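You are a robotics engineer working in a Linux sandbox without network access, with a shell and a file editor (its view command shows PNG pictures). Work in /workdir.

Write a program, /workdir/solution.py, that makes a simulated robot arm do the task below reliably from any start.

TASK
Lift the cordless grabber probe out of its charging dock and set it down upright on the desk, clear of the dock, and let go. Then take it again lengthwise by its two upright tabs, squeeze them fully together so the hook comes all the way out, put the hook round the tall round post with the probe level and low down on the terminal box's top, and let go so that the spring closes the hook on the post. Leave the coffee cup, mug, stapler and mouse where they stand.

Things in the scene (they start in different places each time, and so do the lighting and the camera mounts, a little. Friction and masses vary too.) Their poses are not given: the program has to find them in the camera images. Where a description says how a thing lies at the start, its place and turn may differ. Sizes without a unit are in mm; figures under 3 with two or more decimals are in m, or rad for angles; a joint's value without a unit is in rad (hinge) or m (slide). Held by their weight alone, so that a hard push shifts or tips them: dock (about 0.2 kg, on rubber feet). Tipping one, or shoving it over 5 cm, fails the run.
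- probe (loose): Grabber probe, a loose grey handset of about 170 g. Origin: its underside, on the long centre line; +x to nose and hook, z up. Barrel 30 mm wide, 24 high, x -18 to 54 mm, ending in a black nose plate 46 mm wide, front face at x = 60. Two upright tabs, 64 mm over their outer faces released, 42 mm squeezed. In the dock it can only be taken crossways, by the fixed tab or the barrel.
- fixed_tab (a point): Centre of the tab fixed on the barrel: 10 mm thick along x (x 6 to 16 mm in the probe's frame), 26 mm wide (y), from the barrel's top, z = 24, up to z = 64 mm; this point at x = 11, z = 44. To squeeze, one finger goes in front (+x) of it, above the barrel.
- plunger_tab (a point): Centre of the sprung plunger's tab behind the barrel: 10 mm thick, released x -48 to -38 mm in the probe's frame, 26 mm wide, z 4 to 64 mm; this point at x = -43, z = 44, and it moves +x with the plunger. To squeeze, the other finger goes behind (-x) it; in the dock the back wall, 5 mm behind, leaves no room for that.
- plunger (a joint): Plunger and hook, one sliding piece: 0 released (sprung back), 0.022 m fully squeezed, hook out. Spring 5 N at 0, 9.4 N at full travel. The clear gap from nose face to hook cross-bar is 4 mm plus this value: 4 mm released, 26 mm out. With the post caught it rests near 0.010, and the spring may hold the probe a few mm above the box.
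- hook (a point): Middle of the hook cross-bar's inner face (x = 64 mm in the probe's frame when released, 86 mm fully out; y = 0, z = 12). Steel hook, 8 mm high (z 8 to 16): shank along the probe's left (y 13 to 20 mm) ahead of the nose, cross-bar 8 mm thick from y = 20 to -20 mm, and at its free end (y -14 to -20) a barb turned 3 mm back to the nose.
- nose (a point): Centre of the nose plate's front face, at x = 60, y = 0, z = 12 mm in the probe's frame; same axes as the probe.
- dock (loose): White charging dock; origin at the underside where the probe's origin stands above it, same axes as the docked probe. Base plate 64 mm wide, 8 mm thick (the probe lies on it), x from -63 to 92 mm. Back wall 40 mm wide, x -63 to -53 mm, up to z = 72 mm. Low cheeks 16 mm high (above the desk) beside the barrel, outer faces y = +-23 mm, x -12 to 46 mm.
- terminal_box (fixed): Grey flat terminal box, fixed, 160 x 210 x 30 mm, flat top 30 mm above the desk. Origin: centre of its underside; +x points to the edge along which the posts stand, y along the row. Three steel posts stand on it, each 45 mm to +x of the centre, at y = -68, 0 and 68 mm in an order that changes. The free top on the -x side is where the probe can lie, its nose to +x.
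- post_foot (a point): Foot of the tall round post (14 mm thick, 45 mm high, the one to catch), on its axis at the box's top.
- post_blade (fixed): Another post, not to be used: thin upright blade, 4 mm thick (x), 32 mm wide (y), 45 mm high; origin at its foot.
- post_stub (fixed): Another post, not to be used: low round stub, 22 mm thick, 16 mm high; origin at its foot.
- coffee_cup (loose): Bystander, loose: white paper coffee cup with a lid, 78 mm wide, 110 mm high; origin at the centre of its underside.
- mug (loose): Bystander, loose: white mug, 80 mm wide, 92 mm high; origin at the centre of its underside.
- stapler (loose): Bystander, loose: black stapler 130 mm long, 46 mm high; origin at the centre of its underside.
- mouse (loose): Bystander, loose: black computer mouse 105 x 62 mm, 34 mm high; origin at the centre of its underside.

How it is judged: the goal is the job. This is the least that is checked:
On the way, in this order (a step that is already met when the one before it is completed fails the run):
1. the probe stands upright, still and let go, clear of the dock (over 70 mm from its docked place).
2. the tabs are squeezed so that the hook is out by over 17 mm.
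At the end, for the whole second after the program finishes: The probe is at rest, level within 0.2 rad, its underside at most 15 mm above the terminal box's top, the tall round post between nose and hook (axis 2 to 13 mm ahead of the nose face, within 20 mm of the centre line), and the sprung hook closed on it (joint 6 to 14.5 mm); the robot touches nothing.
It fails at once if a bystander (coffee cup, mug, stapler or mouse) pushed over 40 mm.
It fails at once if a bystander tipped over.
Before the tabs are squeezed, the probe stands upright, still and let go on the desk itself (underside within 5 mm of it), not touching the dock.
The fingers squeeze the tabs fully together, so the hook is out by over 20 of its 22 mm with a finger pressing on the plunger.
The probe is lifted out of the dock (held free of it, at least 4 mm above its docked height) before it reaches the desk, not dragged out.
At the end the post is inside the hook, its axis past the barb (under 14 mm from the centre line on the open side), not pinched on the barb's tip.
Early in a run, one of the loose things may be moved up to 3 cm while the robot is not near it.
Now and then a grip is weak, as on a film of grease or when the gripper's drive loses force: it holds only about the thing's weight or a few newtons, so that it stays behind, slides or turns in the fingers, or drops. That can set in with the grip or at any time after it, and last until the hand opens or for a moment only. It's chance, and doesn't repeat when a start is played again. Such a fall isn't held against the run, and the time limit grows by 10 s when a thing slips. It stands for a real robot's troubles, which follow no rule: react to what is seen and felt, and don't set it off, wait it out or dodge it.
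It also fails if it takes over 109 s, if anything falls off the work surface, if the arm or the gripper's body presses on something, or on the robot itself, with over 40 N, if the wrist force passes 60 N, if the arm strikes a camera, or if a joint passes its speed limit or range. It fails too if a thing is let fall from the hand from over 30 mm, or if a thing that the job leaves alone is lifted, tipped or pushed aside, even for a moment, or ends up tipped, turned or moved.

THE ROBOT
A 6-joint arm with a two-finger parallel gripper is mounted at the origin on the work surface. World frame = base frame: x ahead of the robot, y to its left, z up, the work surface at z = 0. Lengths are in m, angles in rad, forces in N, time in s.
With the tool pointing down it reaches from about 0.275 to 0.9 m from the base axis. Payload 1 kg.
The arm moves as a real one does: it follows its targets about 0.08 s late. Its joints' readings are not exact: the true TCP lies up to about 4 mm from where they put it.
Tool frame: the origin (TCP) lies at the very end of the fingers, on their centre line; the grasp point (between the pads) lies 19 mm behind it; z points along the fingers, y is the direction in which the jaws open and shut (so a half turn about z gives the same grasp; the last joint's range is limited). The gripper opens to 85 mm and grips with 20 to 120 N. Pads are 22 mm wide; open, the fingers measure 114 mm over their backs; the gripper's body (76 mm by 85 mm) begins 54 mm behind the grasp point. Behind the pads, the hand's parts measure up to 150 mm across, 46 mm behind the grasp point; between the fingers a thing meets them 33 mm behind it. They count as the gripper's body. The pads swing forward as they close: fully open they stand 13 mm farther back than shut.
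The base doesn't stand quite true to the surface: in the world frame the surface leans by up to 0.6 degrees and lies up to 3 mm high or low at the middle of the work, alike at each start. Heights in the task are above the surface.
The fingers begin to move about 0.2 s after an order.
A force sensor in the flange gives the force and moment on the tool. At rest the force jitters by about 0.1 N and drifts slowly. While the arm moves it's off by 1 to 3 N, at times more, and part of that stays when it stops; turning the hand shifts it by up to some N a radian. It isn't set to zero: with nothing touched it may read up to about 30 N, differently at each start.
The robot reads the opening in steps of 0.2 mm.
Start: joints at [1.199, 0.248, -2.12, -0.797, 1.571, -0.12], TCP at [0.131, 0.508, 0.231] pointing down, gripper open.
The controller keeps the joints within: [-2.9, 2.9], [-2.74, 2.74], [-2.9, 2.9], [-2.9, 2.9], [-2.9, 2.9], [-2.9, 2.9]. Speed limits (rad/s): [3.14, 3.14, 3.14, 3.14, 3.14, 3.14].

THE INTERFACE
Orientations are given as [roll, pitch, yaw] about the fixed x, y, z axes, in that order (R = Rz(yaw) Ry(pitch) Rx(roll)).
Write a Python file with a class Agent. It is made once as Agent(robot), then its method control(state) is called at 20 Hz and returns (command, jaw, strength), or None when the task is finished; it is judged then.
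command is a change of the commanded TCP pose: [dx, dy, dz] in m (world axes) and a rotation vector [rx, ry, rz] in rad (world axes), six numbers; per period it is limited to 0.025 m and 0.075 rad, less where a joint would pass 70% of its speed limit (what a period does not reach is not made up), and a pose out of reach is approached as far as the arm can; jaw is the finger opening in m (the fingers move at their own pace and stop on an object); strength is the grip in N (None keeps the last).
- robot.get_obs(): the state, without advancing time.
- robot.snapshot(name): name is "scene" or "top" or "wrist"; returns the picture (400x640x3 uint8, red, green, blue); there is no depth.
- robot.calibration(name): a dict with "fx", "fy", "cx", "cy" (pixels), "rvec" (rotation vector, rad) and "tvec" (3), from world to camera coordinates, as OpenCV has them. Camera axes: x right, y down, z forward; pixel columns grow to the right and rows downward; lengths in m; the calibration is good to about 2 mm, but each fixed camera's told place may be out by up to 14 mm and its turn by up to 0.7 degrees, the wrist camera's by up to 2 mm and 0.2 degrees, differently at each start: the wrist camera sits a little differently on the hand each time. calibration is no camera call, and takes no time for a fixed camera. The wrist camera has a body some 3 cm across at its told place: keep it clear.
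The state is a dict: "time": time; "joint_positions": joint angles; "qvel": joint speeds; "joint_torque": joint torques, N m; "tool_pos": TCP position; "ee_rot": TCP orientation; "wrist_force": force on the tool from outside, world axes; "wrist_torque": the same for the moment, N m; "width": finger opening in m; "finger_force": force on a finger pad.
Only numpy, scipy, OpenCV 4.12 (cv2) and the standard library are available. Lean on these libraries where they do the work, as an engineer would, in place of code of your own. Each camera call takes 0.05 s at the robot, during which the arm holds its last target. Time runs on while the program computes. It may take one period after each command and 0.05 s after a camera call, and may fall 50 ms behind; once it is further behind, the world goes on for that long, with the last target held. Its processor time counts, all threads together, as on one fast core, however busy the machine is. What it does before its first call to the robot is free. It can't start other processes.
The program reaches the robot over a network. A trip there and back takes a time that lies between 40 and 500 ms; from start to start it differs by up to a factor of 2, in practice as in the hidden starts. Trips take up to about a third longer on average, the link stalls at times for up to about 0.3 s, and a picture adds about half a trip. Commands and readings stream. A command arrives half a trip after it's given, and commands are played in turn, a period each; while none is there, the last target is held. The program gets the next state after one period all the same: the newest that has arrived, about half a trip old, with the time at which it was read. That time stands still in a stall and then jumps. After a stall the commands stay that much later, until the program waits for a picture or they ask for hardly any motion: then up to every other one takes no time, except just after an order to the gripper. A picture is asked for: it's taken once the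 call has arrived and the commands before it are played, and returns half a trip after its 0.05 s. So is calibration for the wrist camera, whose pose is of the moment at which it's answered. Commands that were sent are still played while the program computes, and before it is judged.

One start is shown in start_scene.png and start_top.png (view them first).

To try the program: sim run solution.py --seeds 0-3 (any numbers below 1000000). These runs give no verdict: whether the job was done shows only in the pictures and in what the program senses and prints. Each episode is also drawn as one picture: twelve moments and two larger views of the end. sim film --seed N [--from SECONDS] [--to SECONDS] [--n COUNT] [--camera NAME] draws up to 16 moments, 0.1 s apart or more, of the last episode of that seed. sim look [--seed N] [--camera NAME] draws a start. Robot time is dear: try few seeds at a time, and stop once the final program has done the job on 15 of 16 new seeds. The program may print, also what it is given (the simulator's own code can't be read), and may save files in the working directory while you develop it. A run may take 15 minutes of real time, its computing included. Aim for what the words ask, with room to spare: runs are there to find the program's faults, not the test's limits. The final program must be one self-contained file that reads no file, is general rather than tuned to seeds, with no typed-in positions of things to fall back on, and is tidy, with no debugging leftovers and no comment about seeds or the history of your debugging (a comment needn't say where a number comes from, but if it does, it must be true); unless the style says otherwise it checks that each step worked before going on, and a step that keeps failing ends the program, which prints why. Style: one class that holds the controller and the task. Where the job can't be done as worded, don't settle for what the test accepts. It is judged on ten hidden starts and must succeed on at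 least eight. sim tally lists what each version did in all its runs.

View /workdir/start_scene.png

View /workdir/start_top.png

```bash
cd /workdir; ls -la; sim --help; sim run --help; sim film --help; sim look --help; nproc; python3 -c "import cv2,scipy,numpy;print(cv2.__version__,scipy.__version__,numpy.__version__)"
```

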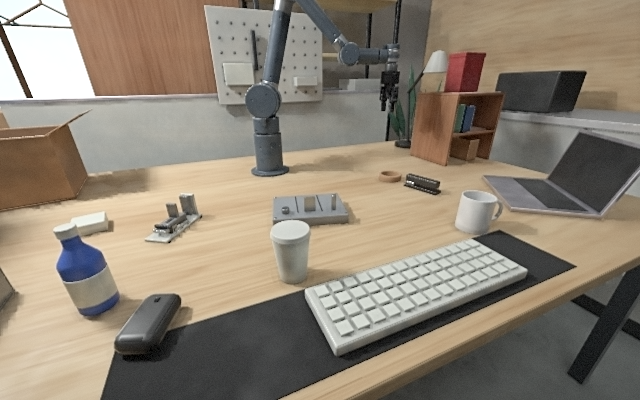

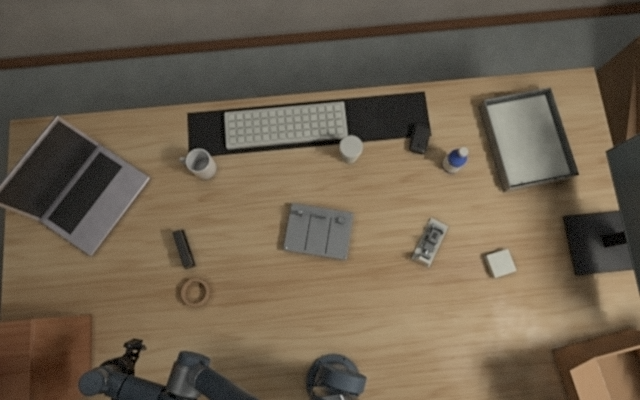

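```text
total 704
drwxr-xr-x  3 agent agent   4096 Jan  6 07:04 .
drwxr-xr-x 23 root  root    4096 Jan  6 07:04 ..
drwxr-xr-x  2 agent agent   4096 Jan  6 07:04 pics
-rw-r--r--  1 agent agent 362184 Jan  1  1970 start_scene.png
-rw-r--r--  1 agent agent 340396 Jan  1  1970 start_top.png
usage: sim [-h] {run,look,film,tally} ...

positional arguments:
  {run,look,film,tally}

options:
  -h, --help            show this help message and exit
usage: sim run [-h] [--seeds SEEDS] [--film] program

positional arguments:
  program

options:
  -h, --help     show this help message and exit
  --seeds SEEDS
  --film
usage: sim film [-h] [--seed SEED] [--from START] [--to STOP] [--n N]
                [--camera CAMERA]

options:
  -h, --help       show this help message and exit
  --seed SEED
  --from START
  --to STOP
  --n N
  --camera CAMERA
usage: sim look [-h] [--seed SEED] [--camera CAMERA]

options:
  -h, --help       show this help message and exit
  --seed SEED
  --camera CAMERA
4
4.12.0 1.16.1 2.3.5
```

```bash
cd /workdir; for s in 1 2 3 4 5 6; do sim look --seed $s --camera top; done; sim look --seed 1 --camera wrist; sim look --seed 1; ls pics; sim tally
```

```text
picture: /workdir/pics/look_1.png
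picture: /workdir/pics/look_2.png
picture: /workdir/pics/look_3.png
picture: /workdir/pics/look_4.png
picture: /workdir/pics/look_5.png
picture: /workdir/pics/look_6.png
picture: /workdir/pics/look_7.png
picture: /workdir/pics/look_8.png
look_1.png
look_2.png
look_3.png
look_4.png
look_5.png
look_6.png
look_7.png
look_8.png
no runs yet
```

```bash
cd /workdir; python3 -c "
import cv2,numpy as np
im=[cv2.imread(f'pics/look_{i}.png') for i in range(1,9)]
print([i.shape for i in im])
im=[cv2.resize(i,(640,400)) for i in im]
cv2.imwrite('m.png',np.vstack([np.hstack(im[i:i+2]) for i in range(0,8,2)]))"
```

View /workdir/m.png

```text
[(400, 640, 3), (400, 640, 3), (400, 640, 3), (400, 640, 3), (400, 640, 3), (400, 640, 3), (400, 640, 3), (400, 640, 3)]
```

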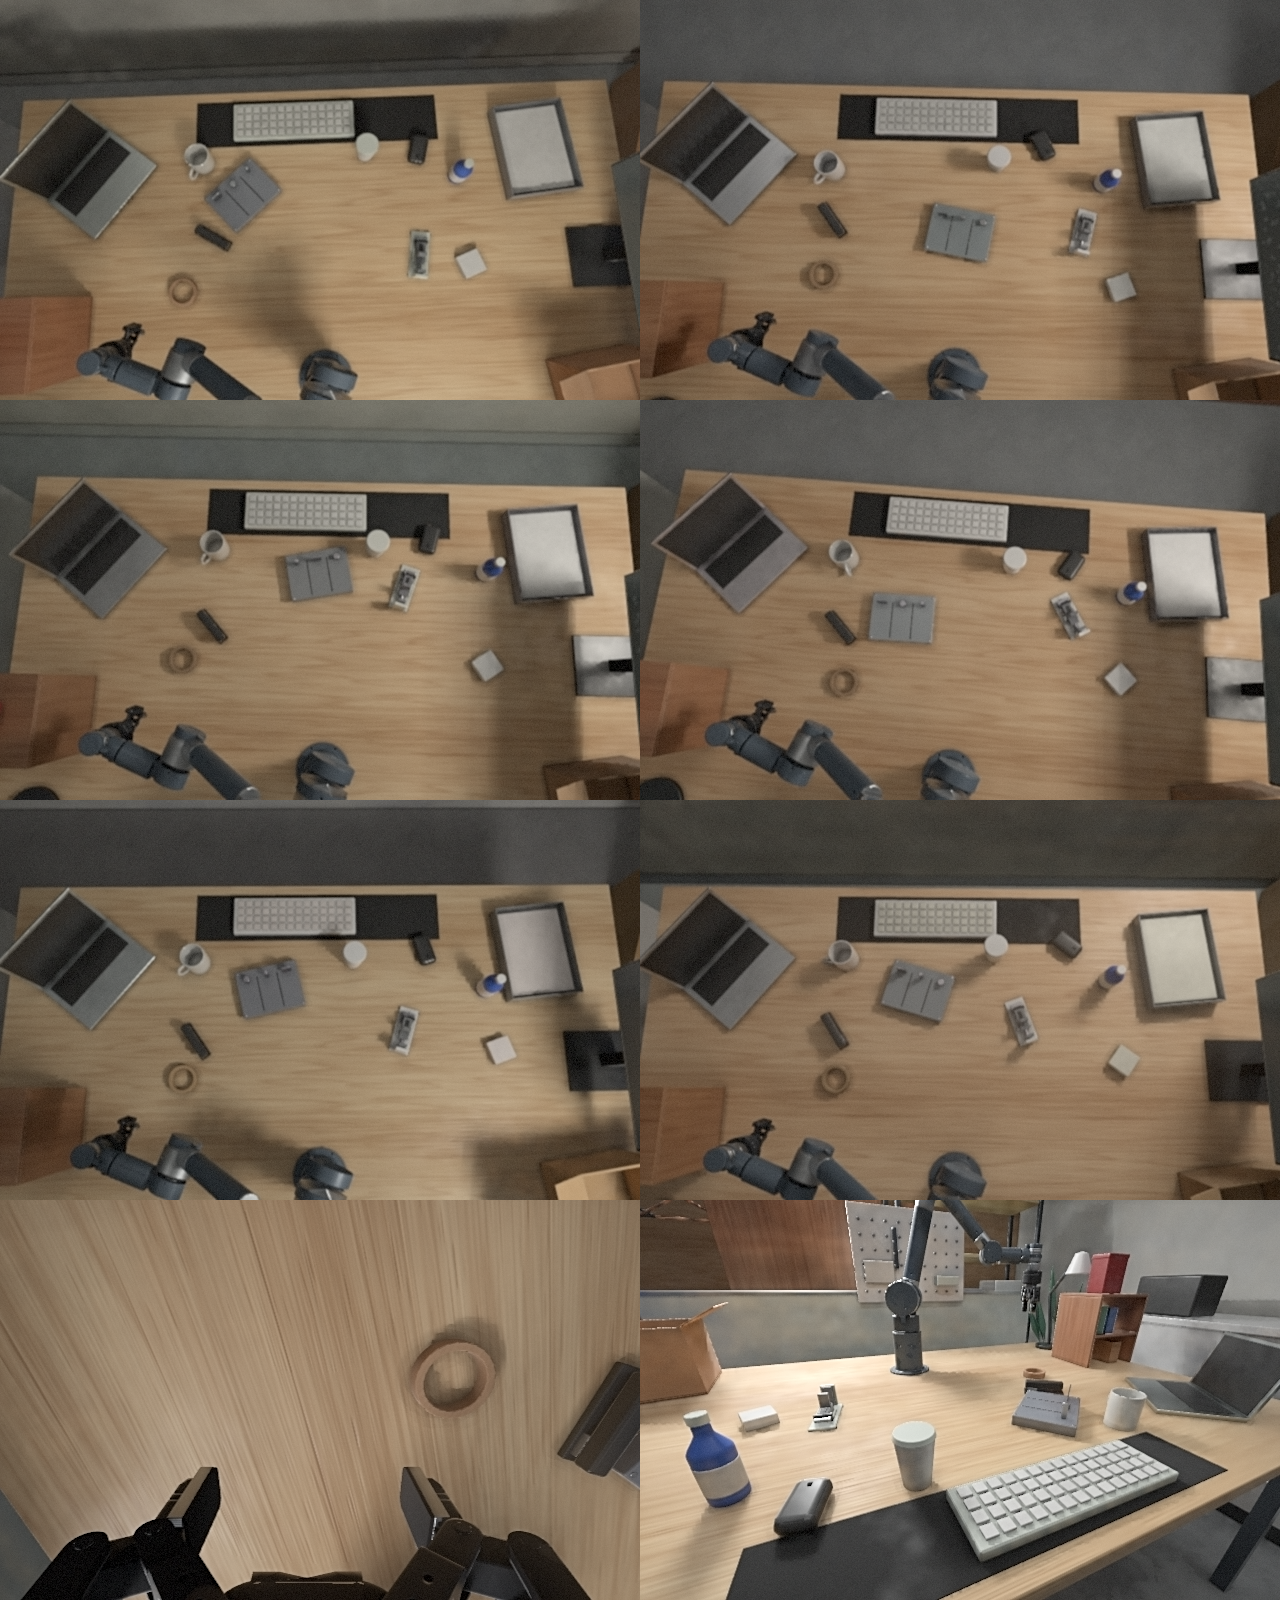

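```bash
cd /workdir; mkdir -p d; cat > p0.py <<'E'
import numpy as np, pickle, time, os
class Agent:
    def __init__(s, robot):
        s.r=robot
    def control(s, st):
        print(st)
        out={'st':st}
        for n in ('top','scene','wrist'):
            out[n]=(s.r.snapshot(n), s.r.calibration(n)); print(n,out[n][1], s.r.get_obs()['time'])
        k=len(os.listdir('/workdir/d'))
        pickle.dump(out,open(f'/workdir/d/p0_{time.time():.3f}.pk','wb'))
        return None
E
sim run p0.py --seeds 1-6; ls d
```

```text
seed 1: ran (3.18 s)
  peaks (forces smoothed over 0.04 s; joint_speed as a share of its limit): {'wrist_N': 0.64, 'joint_speed': 0.01}
  printed:
    {'time': 0.0, 'joint_positions': array([ 1.19897057,  0.25333631, -2.12679858, -0.7909177 ,  1.57087772,
           -0.12008953]), 'qvel': array([-0.0017223 ,  0.01483241, -0.02119056,  0.01943116, -0.00089667,
            0.0003948 ]), 'joint_torque': array([-9.61751889e-02, -2.11781716e+01,  1.20547098e+01, -3.44167591e+00,
            1.46598332e-02,  2.32968185e-02]), 'tool_pos': array([0.12894988, 0.50387569, 0.22439967]), 'ee_rot': array([-3.13930476,  0.01827842,  1.31908026]), 'wrist_force': array([  2.27698456, -15.44207642,  -6.88461632]), 'wrist_torque': array([-0.17422675,  0.05110132, -0.16311874]), 'finger_force': 0.0, 'width': 0.085374}
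    top {'fx': 457.95258607912547, 'fy': 457.95258607912547, 'cx': 323.6854379681301, 'cy': 199.9551917387782, 'rvec': array([ 2.07246941, -2.15318921,  0.19303128]), 'tvec': array([0.02646514, 0.54944118, 1.44865264])} 0.3417
    scene {'fx': 265.408964324082, 'fy': 265.408964324082, 'cx': 318.70106093666726, 'cy': 204.80869548970207, 'rvec': array([ 1.71676414,  1.14161666, -0.73025761]), 'tvec': array([-0.21623033, -0.16444946,  1.17711453])} 0.8833
    wrist {'fx': 317.58222976746856, 'fy': 317.58222976746856, 'cx': 315.13783988531526, 'cy': 201.3645497885619, 'rvec': array([-2.76895053,  0.34925294,  0.06633757]), 'tvec': array([1.31426825e-04, 4.42837913e-01, 5.52667011e-01])} 1.75
seed 2: ran (2.98 s)
  peaks (forces smoothed over 0.04 s; joint_speed as a share of its limit): {'wrist_N': 0.64, 'joint_speed': 0.01}
  printed:
    {'time': 0.0, 'joint_positions': array([ 1.19899976,  0.25333705, -2.12678463, -0.79089813,  1.57085412,
           -0.12007213]), 'qvel': array([-0.00180196,  0.0144336 , -0.02023892,  0.01968821, -0.00120617,
           -0.00063222]), 'joint_torque': array([-1.01501525e-01, -2.12001871e+01,  1.20413725e+01, -3.44588288e+00,
           -1.06729458e-02, -1.79521220e-02]), 'tool_pos': array([0.12894089, 0.5038794 , 0.22440149]), 'ee_rot': array([-3.13932774,  0.0182876 ,  1.31909207]), 'wrist_force': array([ -0.63665519,  -5.67998264, -22.95592768]), 'wrist_torque': array([ 0.16503562,  0.32618316, -0.08442579]), 'finger_force': 0.0, 'width': 0.085374}
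    top {'fx': 457.95258607912547, 'fy': 457.95258607912547, 'cx': 323.6854379681301, 'cy': 199.9551917387782, 'rvec': array([ 2.14176033, -2.1100155 ,  0.2265331 ]), 'tvec': array([-0.02646219,  0.5716885 ,  1.45844076])} 0.3417
    scene {'fx': 265.408964324082, 'fy': 265.408964324082, 'cx': 318.70106093666726, 'cy': 204.80869548970207, 'rvec': array([ 1.73472761,  1.21056278, -0.77593241]), 'tvec': array([-0.16827964, -0.18816868,  1.19198566])} 0.8
    wrist {'fx': 317.58222976746856, 'fy': 317.58222976746856, 'cx': 315.13783988531526, 'cy': 201.3645497885619, 'rvec': array([-2.76893335,  0.34925133,  0.06634376]), 'tvec': array([1.30948513e-04, 4.42828062e-01, 5.52667402e-01])} 1.5417
seed 3: ran (3.06 s)
  peaks (forces smoothed over 0.04 s; joint_speed as a share of its limit): {'wrist_N': 0.64, 'joint_speed': 0.01}
  printed:
    {'time': 0.0, 'joint_positions': array([ 1.19897873,  0.25333314, -2.12680629, -0.7909006 ,  1.57090691,
           -0.12010096]), 'qvel': array([-0.00190715,  0.01503895, -0.02057521,  0.01981536, -0.0017194 ,
           -0.00048222]), 'joint_torque': array([-1.22405307e-01, -2.12371754e+01,  1.20357458e+01, -3.41786267e+00,
            1.11279276e-03, -3.54296976e-03]), 'tool_pos': array([0.12893693, 0.50387229, 0.22439502]), 'ee_rot': array([-3.13927297,  0.0182964 ,  1.31909989]), 'wrist_force': array([7.59806372, 0.14884619, 1.05996574]), 'wrist_torque': array([ 0.0049039 , -0.10108664, -0.05070587]), 'finger_force': 0.0, 'width': 0.085374}
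    top {'fx': 457.95258607912547, 'fy': 457.95258607912547, 'cx': 323.6854379681301, 'cy': 199.9551917387782, 'rvec': array([ 2.15702437, -2.10732791,  0.17638165]), 'tvec': array([-0.01651085,  0.54268181,  1.47107056])} 0.3333
    scene {'fx': 265.408964324082, 'fy': 265.408964324082, 'cx': 318.70106093666726, 'cy': 204.80869548970207, 'rvec': array([ 1.74359169,  1.19997249, -0.75539831]), 'tvec': array([-0.17937526, -0.19585771,  1.19407038])} 0.8583
    wrist {'fx': 317.58222976746856, 'fy': 317.58222976746856, 'cx': 315.13783988531526, 'cy': 201.3645497885619, 'rvec': array([-2.76892493,  0.3492497 ,  0.06634645]), 'tvec': array([1.32521119e-04, 4.42823786e-01, 5.52666176e-01])} 1.6
seed 4: ran (3.14 s)
  peaks (forces smoothed over 0.04 s; joint_speed as a share of its limit): {'wrist_N': 0.64, 'joint_speed': 0.01}
  printed:
    {'time': 0.0, 'joint_positions': array([ 1.19897568,  0.25333722, -2.12679075, -0.79088321,  1.57088225,
           -0.12010243]), 'qvel': array([-1.66981523e-03,  1.48710649e-02, -2.08267948e-02,  1.91726309e-02,
           -1.88802681e-03, -1.06009878e-05]), 'joint_torque': array([-1.05857186e-01, -2.12195656e+01,  1.20356339e+01, -3.43597849e+00,
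           -3.30089774e-02, -1.36285529e-02]), 'tool_pos': array([0.12894478, 0.50387271, 0.22439616]), 'ee_rot': array([-3.13929673,  0.01830523,  1.31909834]), 'wrist_force': array([-19.11331941,  -1.76179413,  -5.68768674]), 'wrist_torque': array([ 0.01098656,  0.60077368, -0.21347921]), 'finger_force': 0.0, 'width': 0.085374}
    top {'fx': 457.95258607912547, 'fy': 457.95258607912547, 'cx': 323.6854379681301, 'cy': 199.9551917387782, 'rvec': array([ 2.1879313 , -2.04004041,  0.20007817]), 'tvec': array([-0.04005402,  0.55161752,  1.44798628])} 0.375
    scene {'fx': 265.408964324082, 'fy': 265.408964324082, 'cx': 318.70106093666726, 'cy': 204.80869548970207, 'rvec': array([ 1.71086782,  1.18029226, -0.78060762]), 'tvec': array([-0.19249595, -0.13739878,  1.19471915])} 0.8417
    wrist {'fx': 317.58222976746856, 'fy': 317.58222976746856, 'cx': 315.13783988531526, 'cy': 201.3645497885619, 'rvec': array([-2.76884256,  0.34923953,  0.06637298]), 'tvec': array([1.38708062e-04, 4.42779678e-01, 5.52664323e-01])} 1.6417
seed 5: ran (2.91 s)
  peaks (forces smoothed over 0.04 s; joint_speed as a share of its limit): {'wrist_N': 0.64, 'joint_speed': 0.01}
  printed:
    {'time': 0.0, 'joint_positions': array([ 1.19898036,  0.25331422, -2.12679639, -0.79093367,  1.57088637,
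           -0.12012969]), 'qvel': array([-0.00142644,  0.01539393, -0.02095652,  0.01888764, -0.00139635,
           -0.00017259]), 'joint_torque': array([-1.03386735e-01, -2.12653407e+01,  1.20106180e+01, -3.42446700e+00,
           -3.97123120e-02,  1.16664001e-02]), 'tool_pos': array([0.1289454 , 0.50388352, 0.22441488]), 'ee_rot': array([-3.13930027,  0.01823734,  1.31913013]), 'wrist_force': array([  3.50190879, -18.6926273 ,  -3.70743079]), 'wrist_torque': array([-1.09343905, -0.35822737,  0.76697082]), 'finger_force': 0.0, 'width': 0.085374}
    top {'fx': 457.95258607912547, 'fy': 457.95258607912547, 'cx': 323.6854379681301, 'cy': 199.9551917387782, 'rvec': array([ 2.10678964, -2.15019546,  0.21258314]), 'tvec': array([-0.00825139,  0.55048616,  1.44034558])} 0.475
    scene {'fx': 265.408964324082, 'fy': 265.408964324082, 'cx': 318.70106093666726, 'cy': 204.80869548970207, 'rvec': array([ 1.71851715,  1.18539934, -0.73698055]), 'tvec': array([-0.19288699, -0.16735407,  1.19033303])} 0.85
    wrist {'fx': 317.58222976746856, 'fy': 317.58222976746856, 'cx': 315.13783988531526, 'cy': 201.3645497885619, 'rvec': array([-2.7688196 ,  0.34923661,  0.06638038]), 'tvec': array([1.37413197e-04, 4.42766407e-01, 5.52664513e-01])} 1.5
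seed 6: ran (3.2 s)
  peaks (forces smoothed over 0.04 s; joint_speed as a share of its limit): {'wrist_N': 0.64, 'joint_speed': 0.01}
  printed:
    {'time': 0.0, 'joint_positions': array([ 1.19894693,  0.25331066, -2.12679718, -0.7909099 ,  1.57084692,
           -0.12007587]), 'qvel': array([-1.94531052e-03,  1.52705207e-02, -2.05980540e-02,  1.91221965e-02,
           -1.79784646e-03,  3.70523498e-05]), 'joint_torque': array([-1.13623525e-01, -2.12222016e+01,  1.20397200e+01, -3.41257317e+00,
            1.32296664e-02,  1.12067904e-02]), 'tool_pos': array([0.12896855, 0.50387075, 0.22441208]), 'ee_rot': array([-3.1393379 ,  0.01826303,  1.31904293]), 'wrist_force': array([-8.17524726, 21.31918458,  2.34438374]), 'wrist_torque': array([0.55505834, 0.18321078, 0.22734598]), 'finger_force': 0.0, 'width': 0.085374}
    top {'fx': 457.95258607912547, 'fy': 457.95258607912547, 'cx': 323.6854379681301, 'cy': 199.9551917387782, 'rvec': array([ 2.14682093, -2.11211298,  0.19666485]), 'tvec': array([-0.03688589,  0.56358541,  1.44806855])} 0.3667
    scene {'fx': 265.408964324082, 'fy': 265.408964324082, 'cx': 318.70106093666726, 'cy': 204.80869548970207, 'rvec': array([ 1.74125641,  1.17904667, -0.73206525]), 'tvec': array([-0.20758409, -0.17045365,  1.18219739])} 0.8167
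    wrist {'fx': 317.58222976746856, 'fy': 317.58222976746856, 'cx': 315.13783988531526, 'cy': 201.3645497885619, 'rvec': array([-2.76890688,  0.34924732,  0.06635106]), 'tvec': array([1.33745267e-04, 4.42814214e-01, 5.52665847e-01])} 1.775
6 run
p0_1799219120.581.pk
p0_1799219120.650.pk
p0_1799219120.655.pk
p0_1799219120.794.pk
p0_1799219126.522.pk
p0_1799219126.881.pk
```

```bash
cd /workdir; cat > a.py <<'E'
import pickle,glob,numpy as np,cv2
from scipy.spatial.transform import Rotation as Ro
np.set_printoptions(precision=4,suppress=True)
tiles=[]
for f in sorted(glob.glob('d/p0*')):
    o=pickle.load(open(f,'rb')); st=o['st']
    Rt=Ro.from_euler('xyz',st['ee_rot']).as_matrix()
    for n in ('top','scene','wrist'):
        c=o[n][1];R=Ro.from_rotvec(c['rvec']).as_matrix();p=-R.T@c['tvec']
        print(n,p,R[2])
    print(Rt.T@(p-st['tool_pos']),'\n',Rt.T@R.T)
    im,c=o['top'];R=Ro.from_rotvec(c['rvec']).as_matrix()
    K=np.array([[c['fx'],0,c['cx']],[0,c['fy'],c['cy']],[0,0,1]])
    s=0.0015
    A=np.array([[0,-s,0.9],[-s,0,0.6],[0,0,0.02]]);A2=R@A;A2[:,2]+=c['tvec']
    t=cv2.warpPerspective(im,K@A2,(800,500),flags=cv2.INTER_CUBIC|cv2.WARP_INVERSE_MAP)
    for x in np.arange(.2,.9,.1): cv2.putText(t,'%.1f'%x,(0,int((.9-x)/s)),0,.4,(255,0,0))
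    for y in np.arange(-.5,.6,.1): cv2.putText(t,'%.1f'%y,(int((.6-y)/s),495),0,.4,(255,0,0))
    tiles.append(t[...,::-1])
cv2.imwrite('m.png',np.vstack([np.hstack(tiles[i:i+2]) for i in range(0,6,2)]))
E
python3 a.py
```

View /workdir/m.png

```text
top [0.2772 0.005  1.542 ] [ 0.1946 -0.0151 -0.9808]
scene [ 1.1455 -0.2242  0.3494] [-0.8493  0.2958 -0.4373]
wrist [0.1518 0.5873 0.3654] [-0.0886 -0.3343 -0.9383]
[ 0.0839  0.001  -0.1426] 
 [[ 0.0003 -0.9445 -0.3286]
 [ 1.      0.0005 -0.0004]
 [ 0.0006 -0.3286  0.9445]]
top [ 0.2614 -0.0224  1.5277] [ 0.1942  0.014  -0.9809]
scene [ 1.1441 -0.2152  0.3578] [-0.8581  0.3138 -0.4064]
wrist [0.1518 0.5873 0.3654] [-0.0886 -0.3344 -0.9383]
[ 0.0839  0.001  -0.1426] 
 [[ 0.0003 -0.9444 -0.3287]
 [ 1.      0.0005 -0.0004]
 [ 0.0005 -0.3287  0.9444]]
top [ 0.2587 -0.0081  1.5278] [ 0.1939  0.0091 -0.981 ]
scene [ 1.1349 -0.2558  0.3255] [-0.8395  0.3654 -0.4022]
wrist [0.1518 0.5873 0.3654] [-0.0886 -0.3343 -0.9383]
[ 0.0839  0.001  -0.1426] 
 [[ 0.0003 -0.9445 -0.3286]
 [ 1.      0.0005 -0.0004]
 [ 0.0005 -0.3286  0.9445]]
top [ 0.2893 -0.0113  1.5411] [ 0.1672  0.0049 -0.9859]
scene [ 1.1473 -0.2378  0.3512] [-0.8404  0.3131 -0.4424]
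wrist [0.1518 0.5873 0.3654] [-0.0886 -0.3343 -0.9383]
[ 0.0839  0.001  -0.1426] 
 [[ 0.0003 -0.9445 -0.3286]
 [ 1.      0.0005 -0.0004]
 [ 0.0005 -0.3286  0.9445]]
top [0.2727 0.0011 1.5177] [ 0.186  -0.0138 -0.9825]
scene [ 1.1389 -0.244   0.3541] [-0.8418  0.336  -0.4225]
wrist [0.1518 0.5873 0.3654] [-0.0886 -0.3344 -0.9383]
[ 0.0839  0.001  -0.1425] 
 [[ 0.0003 -0.9444 -0.3288]
 [ 1.      0.0004 -0.0004]
 [ 0.0005 -0.3288  0.9444]]
top [ 0.2964 -0.0229  1.5256] [ 0.1786 -0.0032 -0.9839]
scene [ 1.1324 -0.2359  0.363 ] [-0.8335  0.3395 -0.4358]
wrist [0.1518 0.5873 0.3654] [-0.0886 -0.3343 -0.9383]
[ 0.0839  0.001  -0.1426] 
 [[ 0.0004 -0.9445 -0.3286]
 [ 1.      0.0005 -0.0004]
 [ 0.0006 -0.3286  0.9445]]
```

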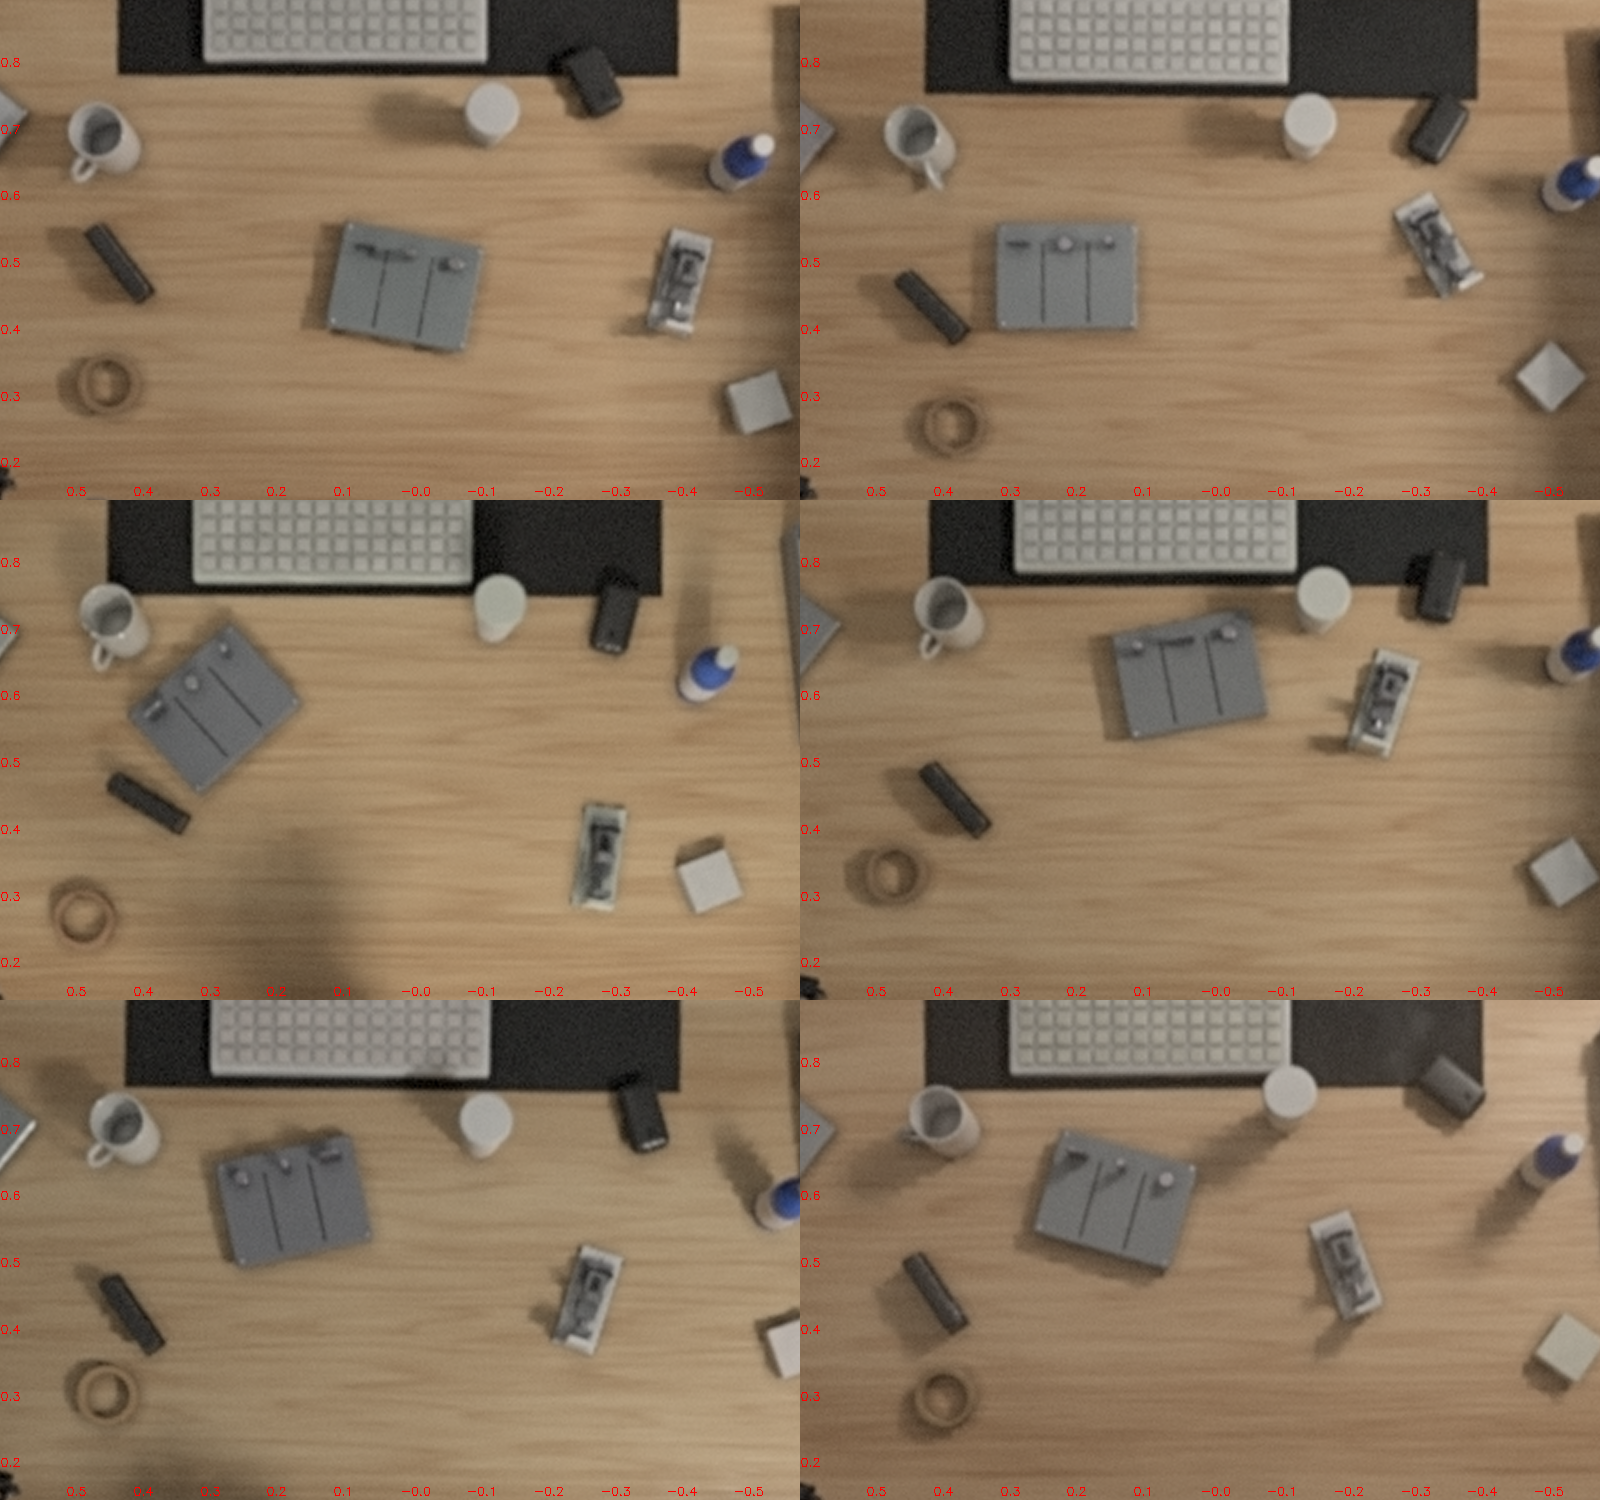

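```bash
cd /workdir; cat > top.py <<'E'
import numpy as np,cv2
from scipy.spatial.transform import Rotation as Ro
CELL=0.004; X0,Y0=0.1,-0.75; NX,NY=200,375
def plan(im,c,z):
    R=Ro.from_rotvec(c['rvec']).as_matrix()
    K=np.array([[c['fx'],0,c['cx']],[0,c['fy'],c['cy']],[0,0,1]])
    A=R@np.array([[CELL,0,X0],[0,CELL,Y0],[0,0,z]]);A[:,2]+=c['tvec']
    return cv2.warpPerspective(im,K@A,(NX,NY),flags=cv2.INTER_LINEAR|cv2.WARP_INVERSE_MAP,borderMode=cv2.BORDER_REPLICATE).astype(np.float32)
def maps(p):
    warm=(p[...,0]-p[...,2])/(p[...,0]+p[...,2]+10)
    wood=np.median(warm[60:-60,30:140]); g=p.mean(2); gw=np.median(g[60:-60,30:140])
    thing=np.clip((wood-warm-0.05)/0.08,0,1)
    return thing,g/gw
def find(thing,lum,L,W,lo):
    best=[]
    n=int(np.hypot(L,W)/2/CELL)+6
    u,v=np.meshgrid(np.arange(-n,n+1)*CELL,np.arange(-n,n+1)*CELL)
    for yaw in np.radians(np.arange(-90,90,4)):
        a=u*np.cos(yaw)+v*np.sin(yaw);b=-u*np.sin(yaw)+v*np.cos(yaw)
        d=np.maximum(abs(a)-L/2,abs(b)-W/2)
        ins=(d<0).astype(np.float32);ring=((d>0.004)&(d<0.018)).astype(np.float32)
        s=cv2.filter2D(thing*np.clip((lum-lo)/0.1,0,1),-1,ins/ins.sum())-cv2.filter2D(thing,-1,ring/ring.sum())
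        _,m,_,l=cv2.minMaxLoc(s);best.append((m,X0+l[0]*CELL,Y0+l[1]*CELL,yaw))
    return max(best)
if __name__=='__main__':
  import glob,pickle,time
  for f in sorted(glob.glob('d/p0*')):
    o=pickle.load(open(f,'rb'));t=time.time()
    th,l=maps(plan(*o['top'],0.025))
    print(np.round(find(th,l,.16,.21,.4),3),np.round(find(th,l,.158,.066,.4),3),time.time()-t)
  cv2.imwrite('m.png',cv2.resize(np.hstack([th,l/2])*255,None,fx=2,fy=2))
E
python3 top.py
cat > p1.py <<'E'
import numpy as np, pickle, time, cv2
from scipy.spatial.transform import Rotation as Ro
exec(open('/workdir/top.py').read().split('if __name__')[0])
np.set_printoptions(precision=4,suppress=True)
def down(y): return Ro.from_euler('xyz',[np.pi,0,y])
class Agent:
    def __init__(s, robot):
        s.r=robot; s.g=s.run(); s.jaw=.085; s.out=[]; s.log=[]
    def control(s, st):
        s.st=st; s.log.append((st,getattr(s,'p',None)))
        return next(s.g,None)
    def wait(s,n):
        for i in range(n): yield np.zeros(6),s.jaw,None
    def move(s,p,R,v=.35,w=1.0):
        p0,R0=s.p,s.R; rv=(R*R0.inv()).as_rotvec(); d=np.array(p)-p0
        n=int(max(np.linalg.norm(d)/v,np.linalg.norm(rv)/w,.3)*1.5/.05)+1
        t=np.linspace(0,1,n+1);f=np.diff(3*t*t-2*t**3)
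        for k in f:
            s.p=s.p+d*k
            yield np.r_[d*k,rv*k],s.jaw,None
        s.R=R
    def snap(s,tag):
        yield from s.wait(5)
        im=s.r.snapshot('wrist');st=s.r.get_obs();c=s.r.calibration('wrist')
        print(tag,round(st['time'],2),st['tool_pos']-s.p,(Ro.from_euler('xyz',st['ee_rot'])*s.R.inv()).as_rotvec(),s.r.get_obs()['tool_pos']-s.p,st['wrist_force'])
        s.out.append((tag,im,c,st))
    def run(s):
        im=s.r.snapshot('top');c=s.r.calibration('top');s.out.append(('top',im,c,s.st))
        th,l=maps(plan(im,c,.025));b=find(th,l,.16,.21,.4);d=find(th,l,.158,.066,.4);print(b,d)
        st=s.r.get_obs();print(st['time'],st['tool_pos'],st['ee_rot'])
        s.p=st['tool_pos'].copy();s.R=Ro.from_euler('xyz',st['ee_rot'])
        yield from s.move([b[1],b[2],.2],down(b[3]+np.pi/2));yield from s.snap('box')
        yield from s.move([b[1],b[2],.14],down(b[3]));yield from s.snap('box')
        yield from s.move([d[1],d[2],.2],down(d[3]));yield from s.snap('dock')
        yield from s.move([d[1],d[2],.12],down(d[3]));yield from s.snap('dock')
        yield from s.move([d[1],d[2],.12],down(d[3]+np.pi/2));yield from s.snap('dock')
        s.jaw=.042
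        yield from s.wait(15);yield from s.snap('dock')
        pickle.dump((s.out,s.log),open(f'/workdir/d/p1_{time.time():.3f}.pk','wb'))
E
sim run p1.py --seeds 1-3
```

```text
[ 0.975  0.472 -0.006 -0.175] [ 0.911  0.476 -0.418 -0.244] 1.33962082862854
[ 0.968  0.488  0.198 -0.035] [ 0.904  0.532 -0.354  0.524] 1.4099581241607666
[0.972 0.588 0.278 0.733] [ 0.822  0.364 -0.298 -0.175] 1.2221577167510986
[0.963 0.64  0.014 0.175] [ 0.853  0.596 -0.274 -0.314] 1.2476541996002197
[0.959 0.596 0.162 0.244] [ 0.857  0.452 -0.282 -0.314] 1.2177605628967285
[ 0.968  0.6    0.126 -0.244] [ 0.882  0.504 -0.218  0.384] 1.3327054977416992
seed 1: ran (19.68 s, 0.69 s of it while the program computed)
  peaks (forces smoothed over 0.04 s; joint_speed as a share of its limit): {'wrist_N': 2.15, 'joint_speed': 0.41}
  printed:
    (0.9718860983848572, 0.588, 0.278, np.float64(0.7330382858376184)) (0.8219905495643616, 0.364, -0.298, np.float64(-0.17453292519943295))
    0.9917 [0.1289 0.5038 0.2243] [-3.1393  0.0187  1.3191]
    box 3.97 [0.0016 0.0046 0.0066] [0.0149 0.0112 0.0001] [0.0017 0.0047 0.0068] [  4.1505 -11.654   -7.4478]
    box 7.38 [0.002  0.0047 0.0072] [ 0.0111 -0.0155 -0.0002] [0.0019 0.0047 0.0072] [  0.2825 -16.3157  -6.7237]
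    dock 11.1 [0.0018 0.0048 0.0071] [-0.0059 -0.018   0.    ] [0.0019 0.0048 0.007 ] [ -1.9338 -14.1608  -6.8477]
    dock 12.64 [0.002  0.0044 0.0068] [-0.0051 -0.0175 -0.0002] [0.0018 0.0046 0.007 ] [ -3.1484 -14.318   -6.2055]
    dock 16.06 [0.0016 0.0045 0.007 ] [ 0.0181 -0.0059 -0.0009] [0.0016 0.0043 0.007 ] [  1.9787 -14.9735  -7.5882]
    dock 17.91 [0.0019 0.0047 0.007 ] [ 0.018  -0.0055  0.0001] [0.0019 0.0047 0.007 ] [  1.8615 -14.7276  -6.7199]
seed 2: ran (19.42 s, 0.7 s of it while the program computed)
  peaks (forces smoothed over 0.04 s; joint_speed as a share of its limit): {'wrist_N': 4.82, 'joint_speed': 0.31}
  printed:
    (0.9753179550170898, 0.472, -0.006000000000000005, np.float64(-0.17453292519943295)) (0.9114812612533569, 0.476, -0.418, np.float64(-0.24434609527920614))
    1.0333 [0.1289 0.5038 0.2243] [-3.1393  0.0186  1.3191]
    box 4.47 [0.0018 0.0047 0.0071] [ 0.0179 -0.0057  0.0001] [0.0018 0.0046 0.007 ] [  0.1067  -5.6712 -22.4146]
    box 8.03 [0.002  0.0046 0.0069] [-0.0051 -0.0175 -0.0003] [0.0018 0.0047 0.0068] [ -2.0131  -7.1396 -23.0562]
    dock 10.94 [0.0018 0.0051 0.0071] [-0.007  -0.0173  0.0005] [0.0018 0.0048 0.0069] [ -2.2342  -6.7274 -23.5666]
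    dock 12.39 [0.002  0.0044 0.0065] [-0.0063 -0.0171 -0.0001] [0.0018 0.0046 0.0069] [ -2.1318  -6.8982 -22.9901]
    dock 15.83 [0.0017 0.0046 0.0069] [ 0.0176 -0.0071 -0.0003] [0.0018 0.0045 0.007 ] [ -0.6526  -5.5321 -22.426 ]
    dock 17.66 [0.0017 0.0045 0.007 ] [ 0.0175 -0.0067 -0.0002] [0.0017 0.0045 0.007 ] [ -0.6753  -5.7773 -23.1475]
seed 3: ran (19.24 s, 0.69 s of it while the program computed)
  peaks (forces smoothed over 0.04 s; joint_speed as a share of its limit): {'wrist_N': 4.07, 'joint_speed': 0.31}
  printed:
    (0.9630382657051086, 0.64, 0.014000000000000012, np.float64(0.17453292519943295)) (0.852733850479126, 0.596, -0.27399999999999997, np.float64(-0.3141592653589793))
    1.0083 [0.1289 0.5037 0.2242] [-3.1393  0.0187  1.319 ]
    box 4.78 [0.0017 0.0047 0.0071] [0.0187 0.0009 0.0001] [0.0018 0.0047 0.007 ] [ 6.5219 -0.0286  0.5996]
    box 8.25 [0.0019 0.0046 0.007 ] [ 0.0013 -0.0185 -0.0002] [0.0019 0.0047 0.0069] [ 8.0206 -1.6111  0.0576]
    dock 10.58 [0.0018 0.0048 0.0072] [-0.0083 -0.0173 -0.    ] [0.0018 0.0048 0.007 ] [ 7.3537 -1.4369  0.0645]
    dock 12.12 [0.0022 0.0044 0.0066] [-0.008  -0.0166 -0.0001] [0.0018 0.0047 0.0068] [ 7.3955 -1.9483 -0.0958]
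    dock 15.62 [0.0018 0.0047 0.007 ] [ 0.0169 -0.0081  0.    ] [0.0019 0.0047 0.0071] [ 7.9572 -0.3926  0.5625]
    dock 17.48 [0.0019 0.0047 0.0071] [ 0.0171 -0.008  -0.0001] [0.0019 0.0047 0.007 ] [7.6112 0.0138 0.5461]
seed 1 drawn, picture: /workdir/pics/film_9_1.png
seed 2 drawn, picture: /workdir/pics/film_9_2.png
seed 3 drawn, picture: /workdir/pics/film_9_3.png
3 run
[ WARN:0@8.351] global loadsave.cpp:1063 imwrite_ Unsupported depth image for selected encoder is fallbacked to CV_8U.
```

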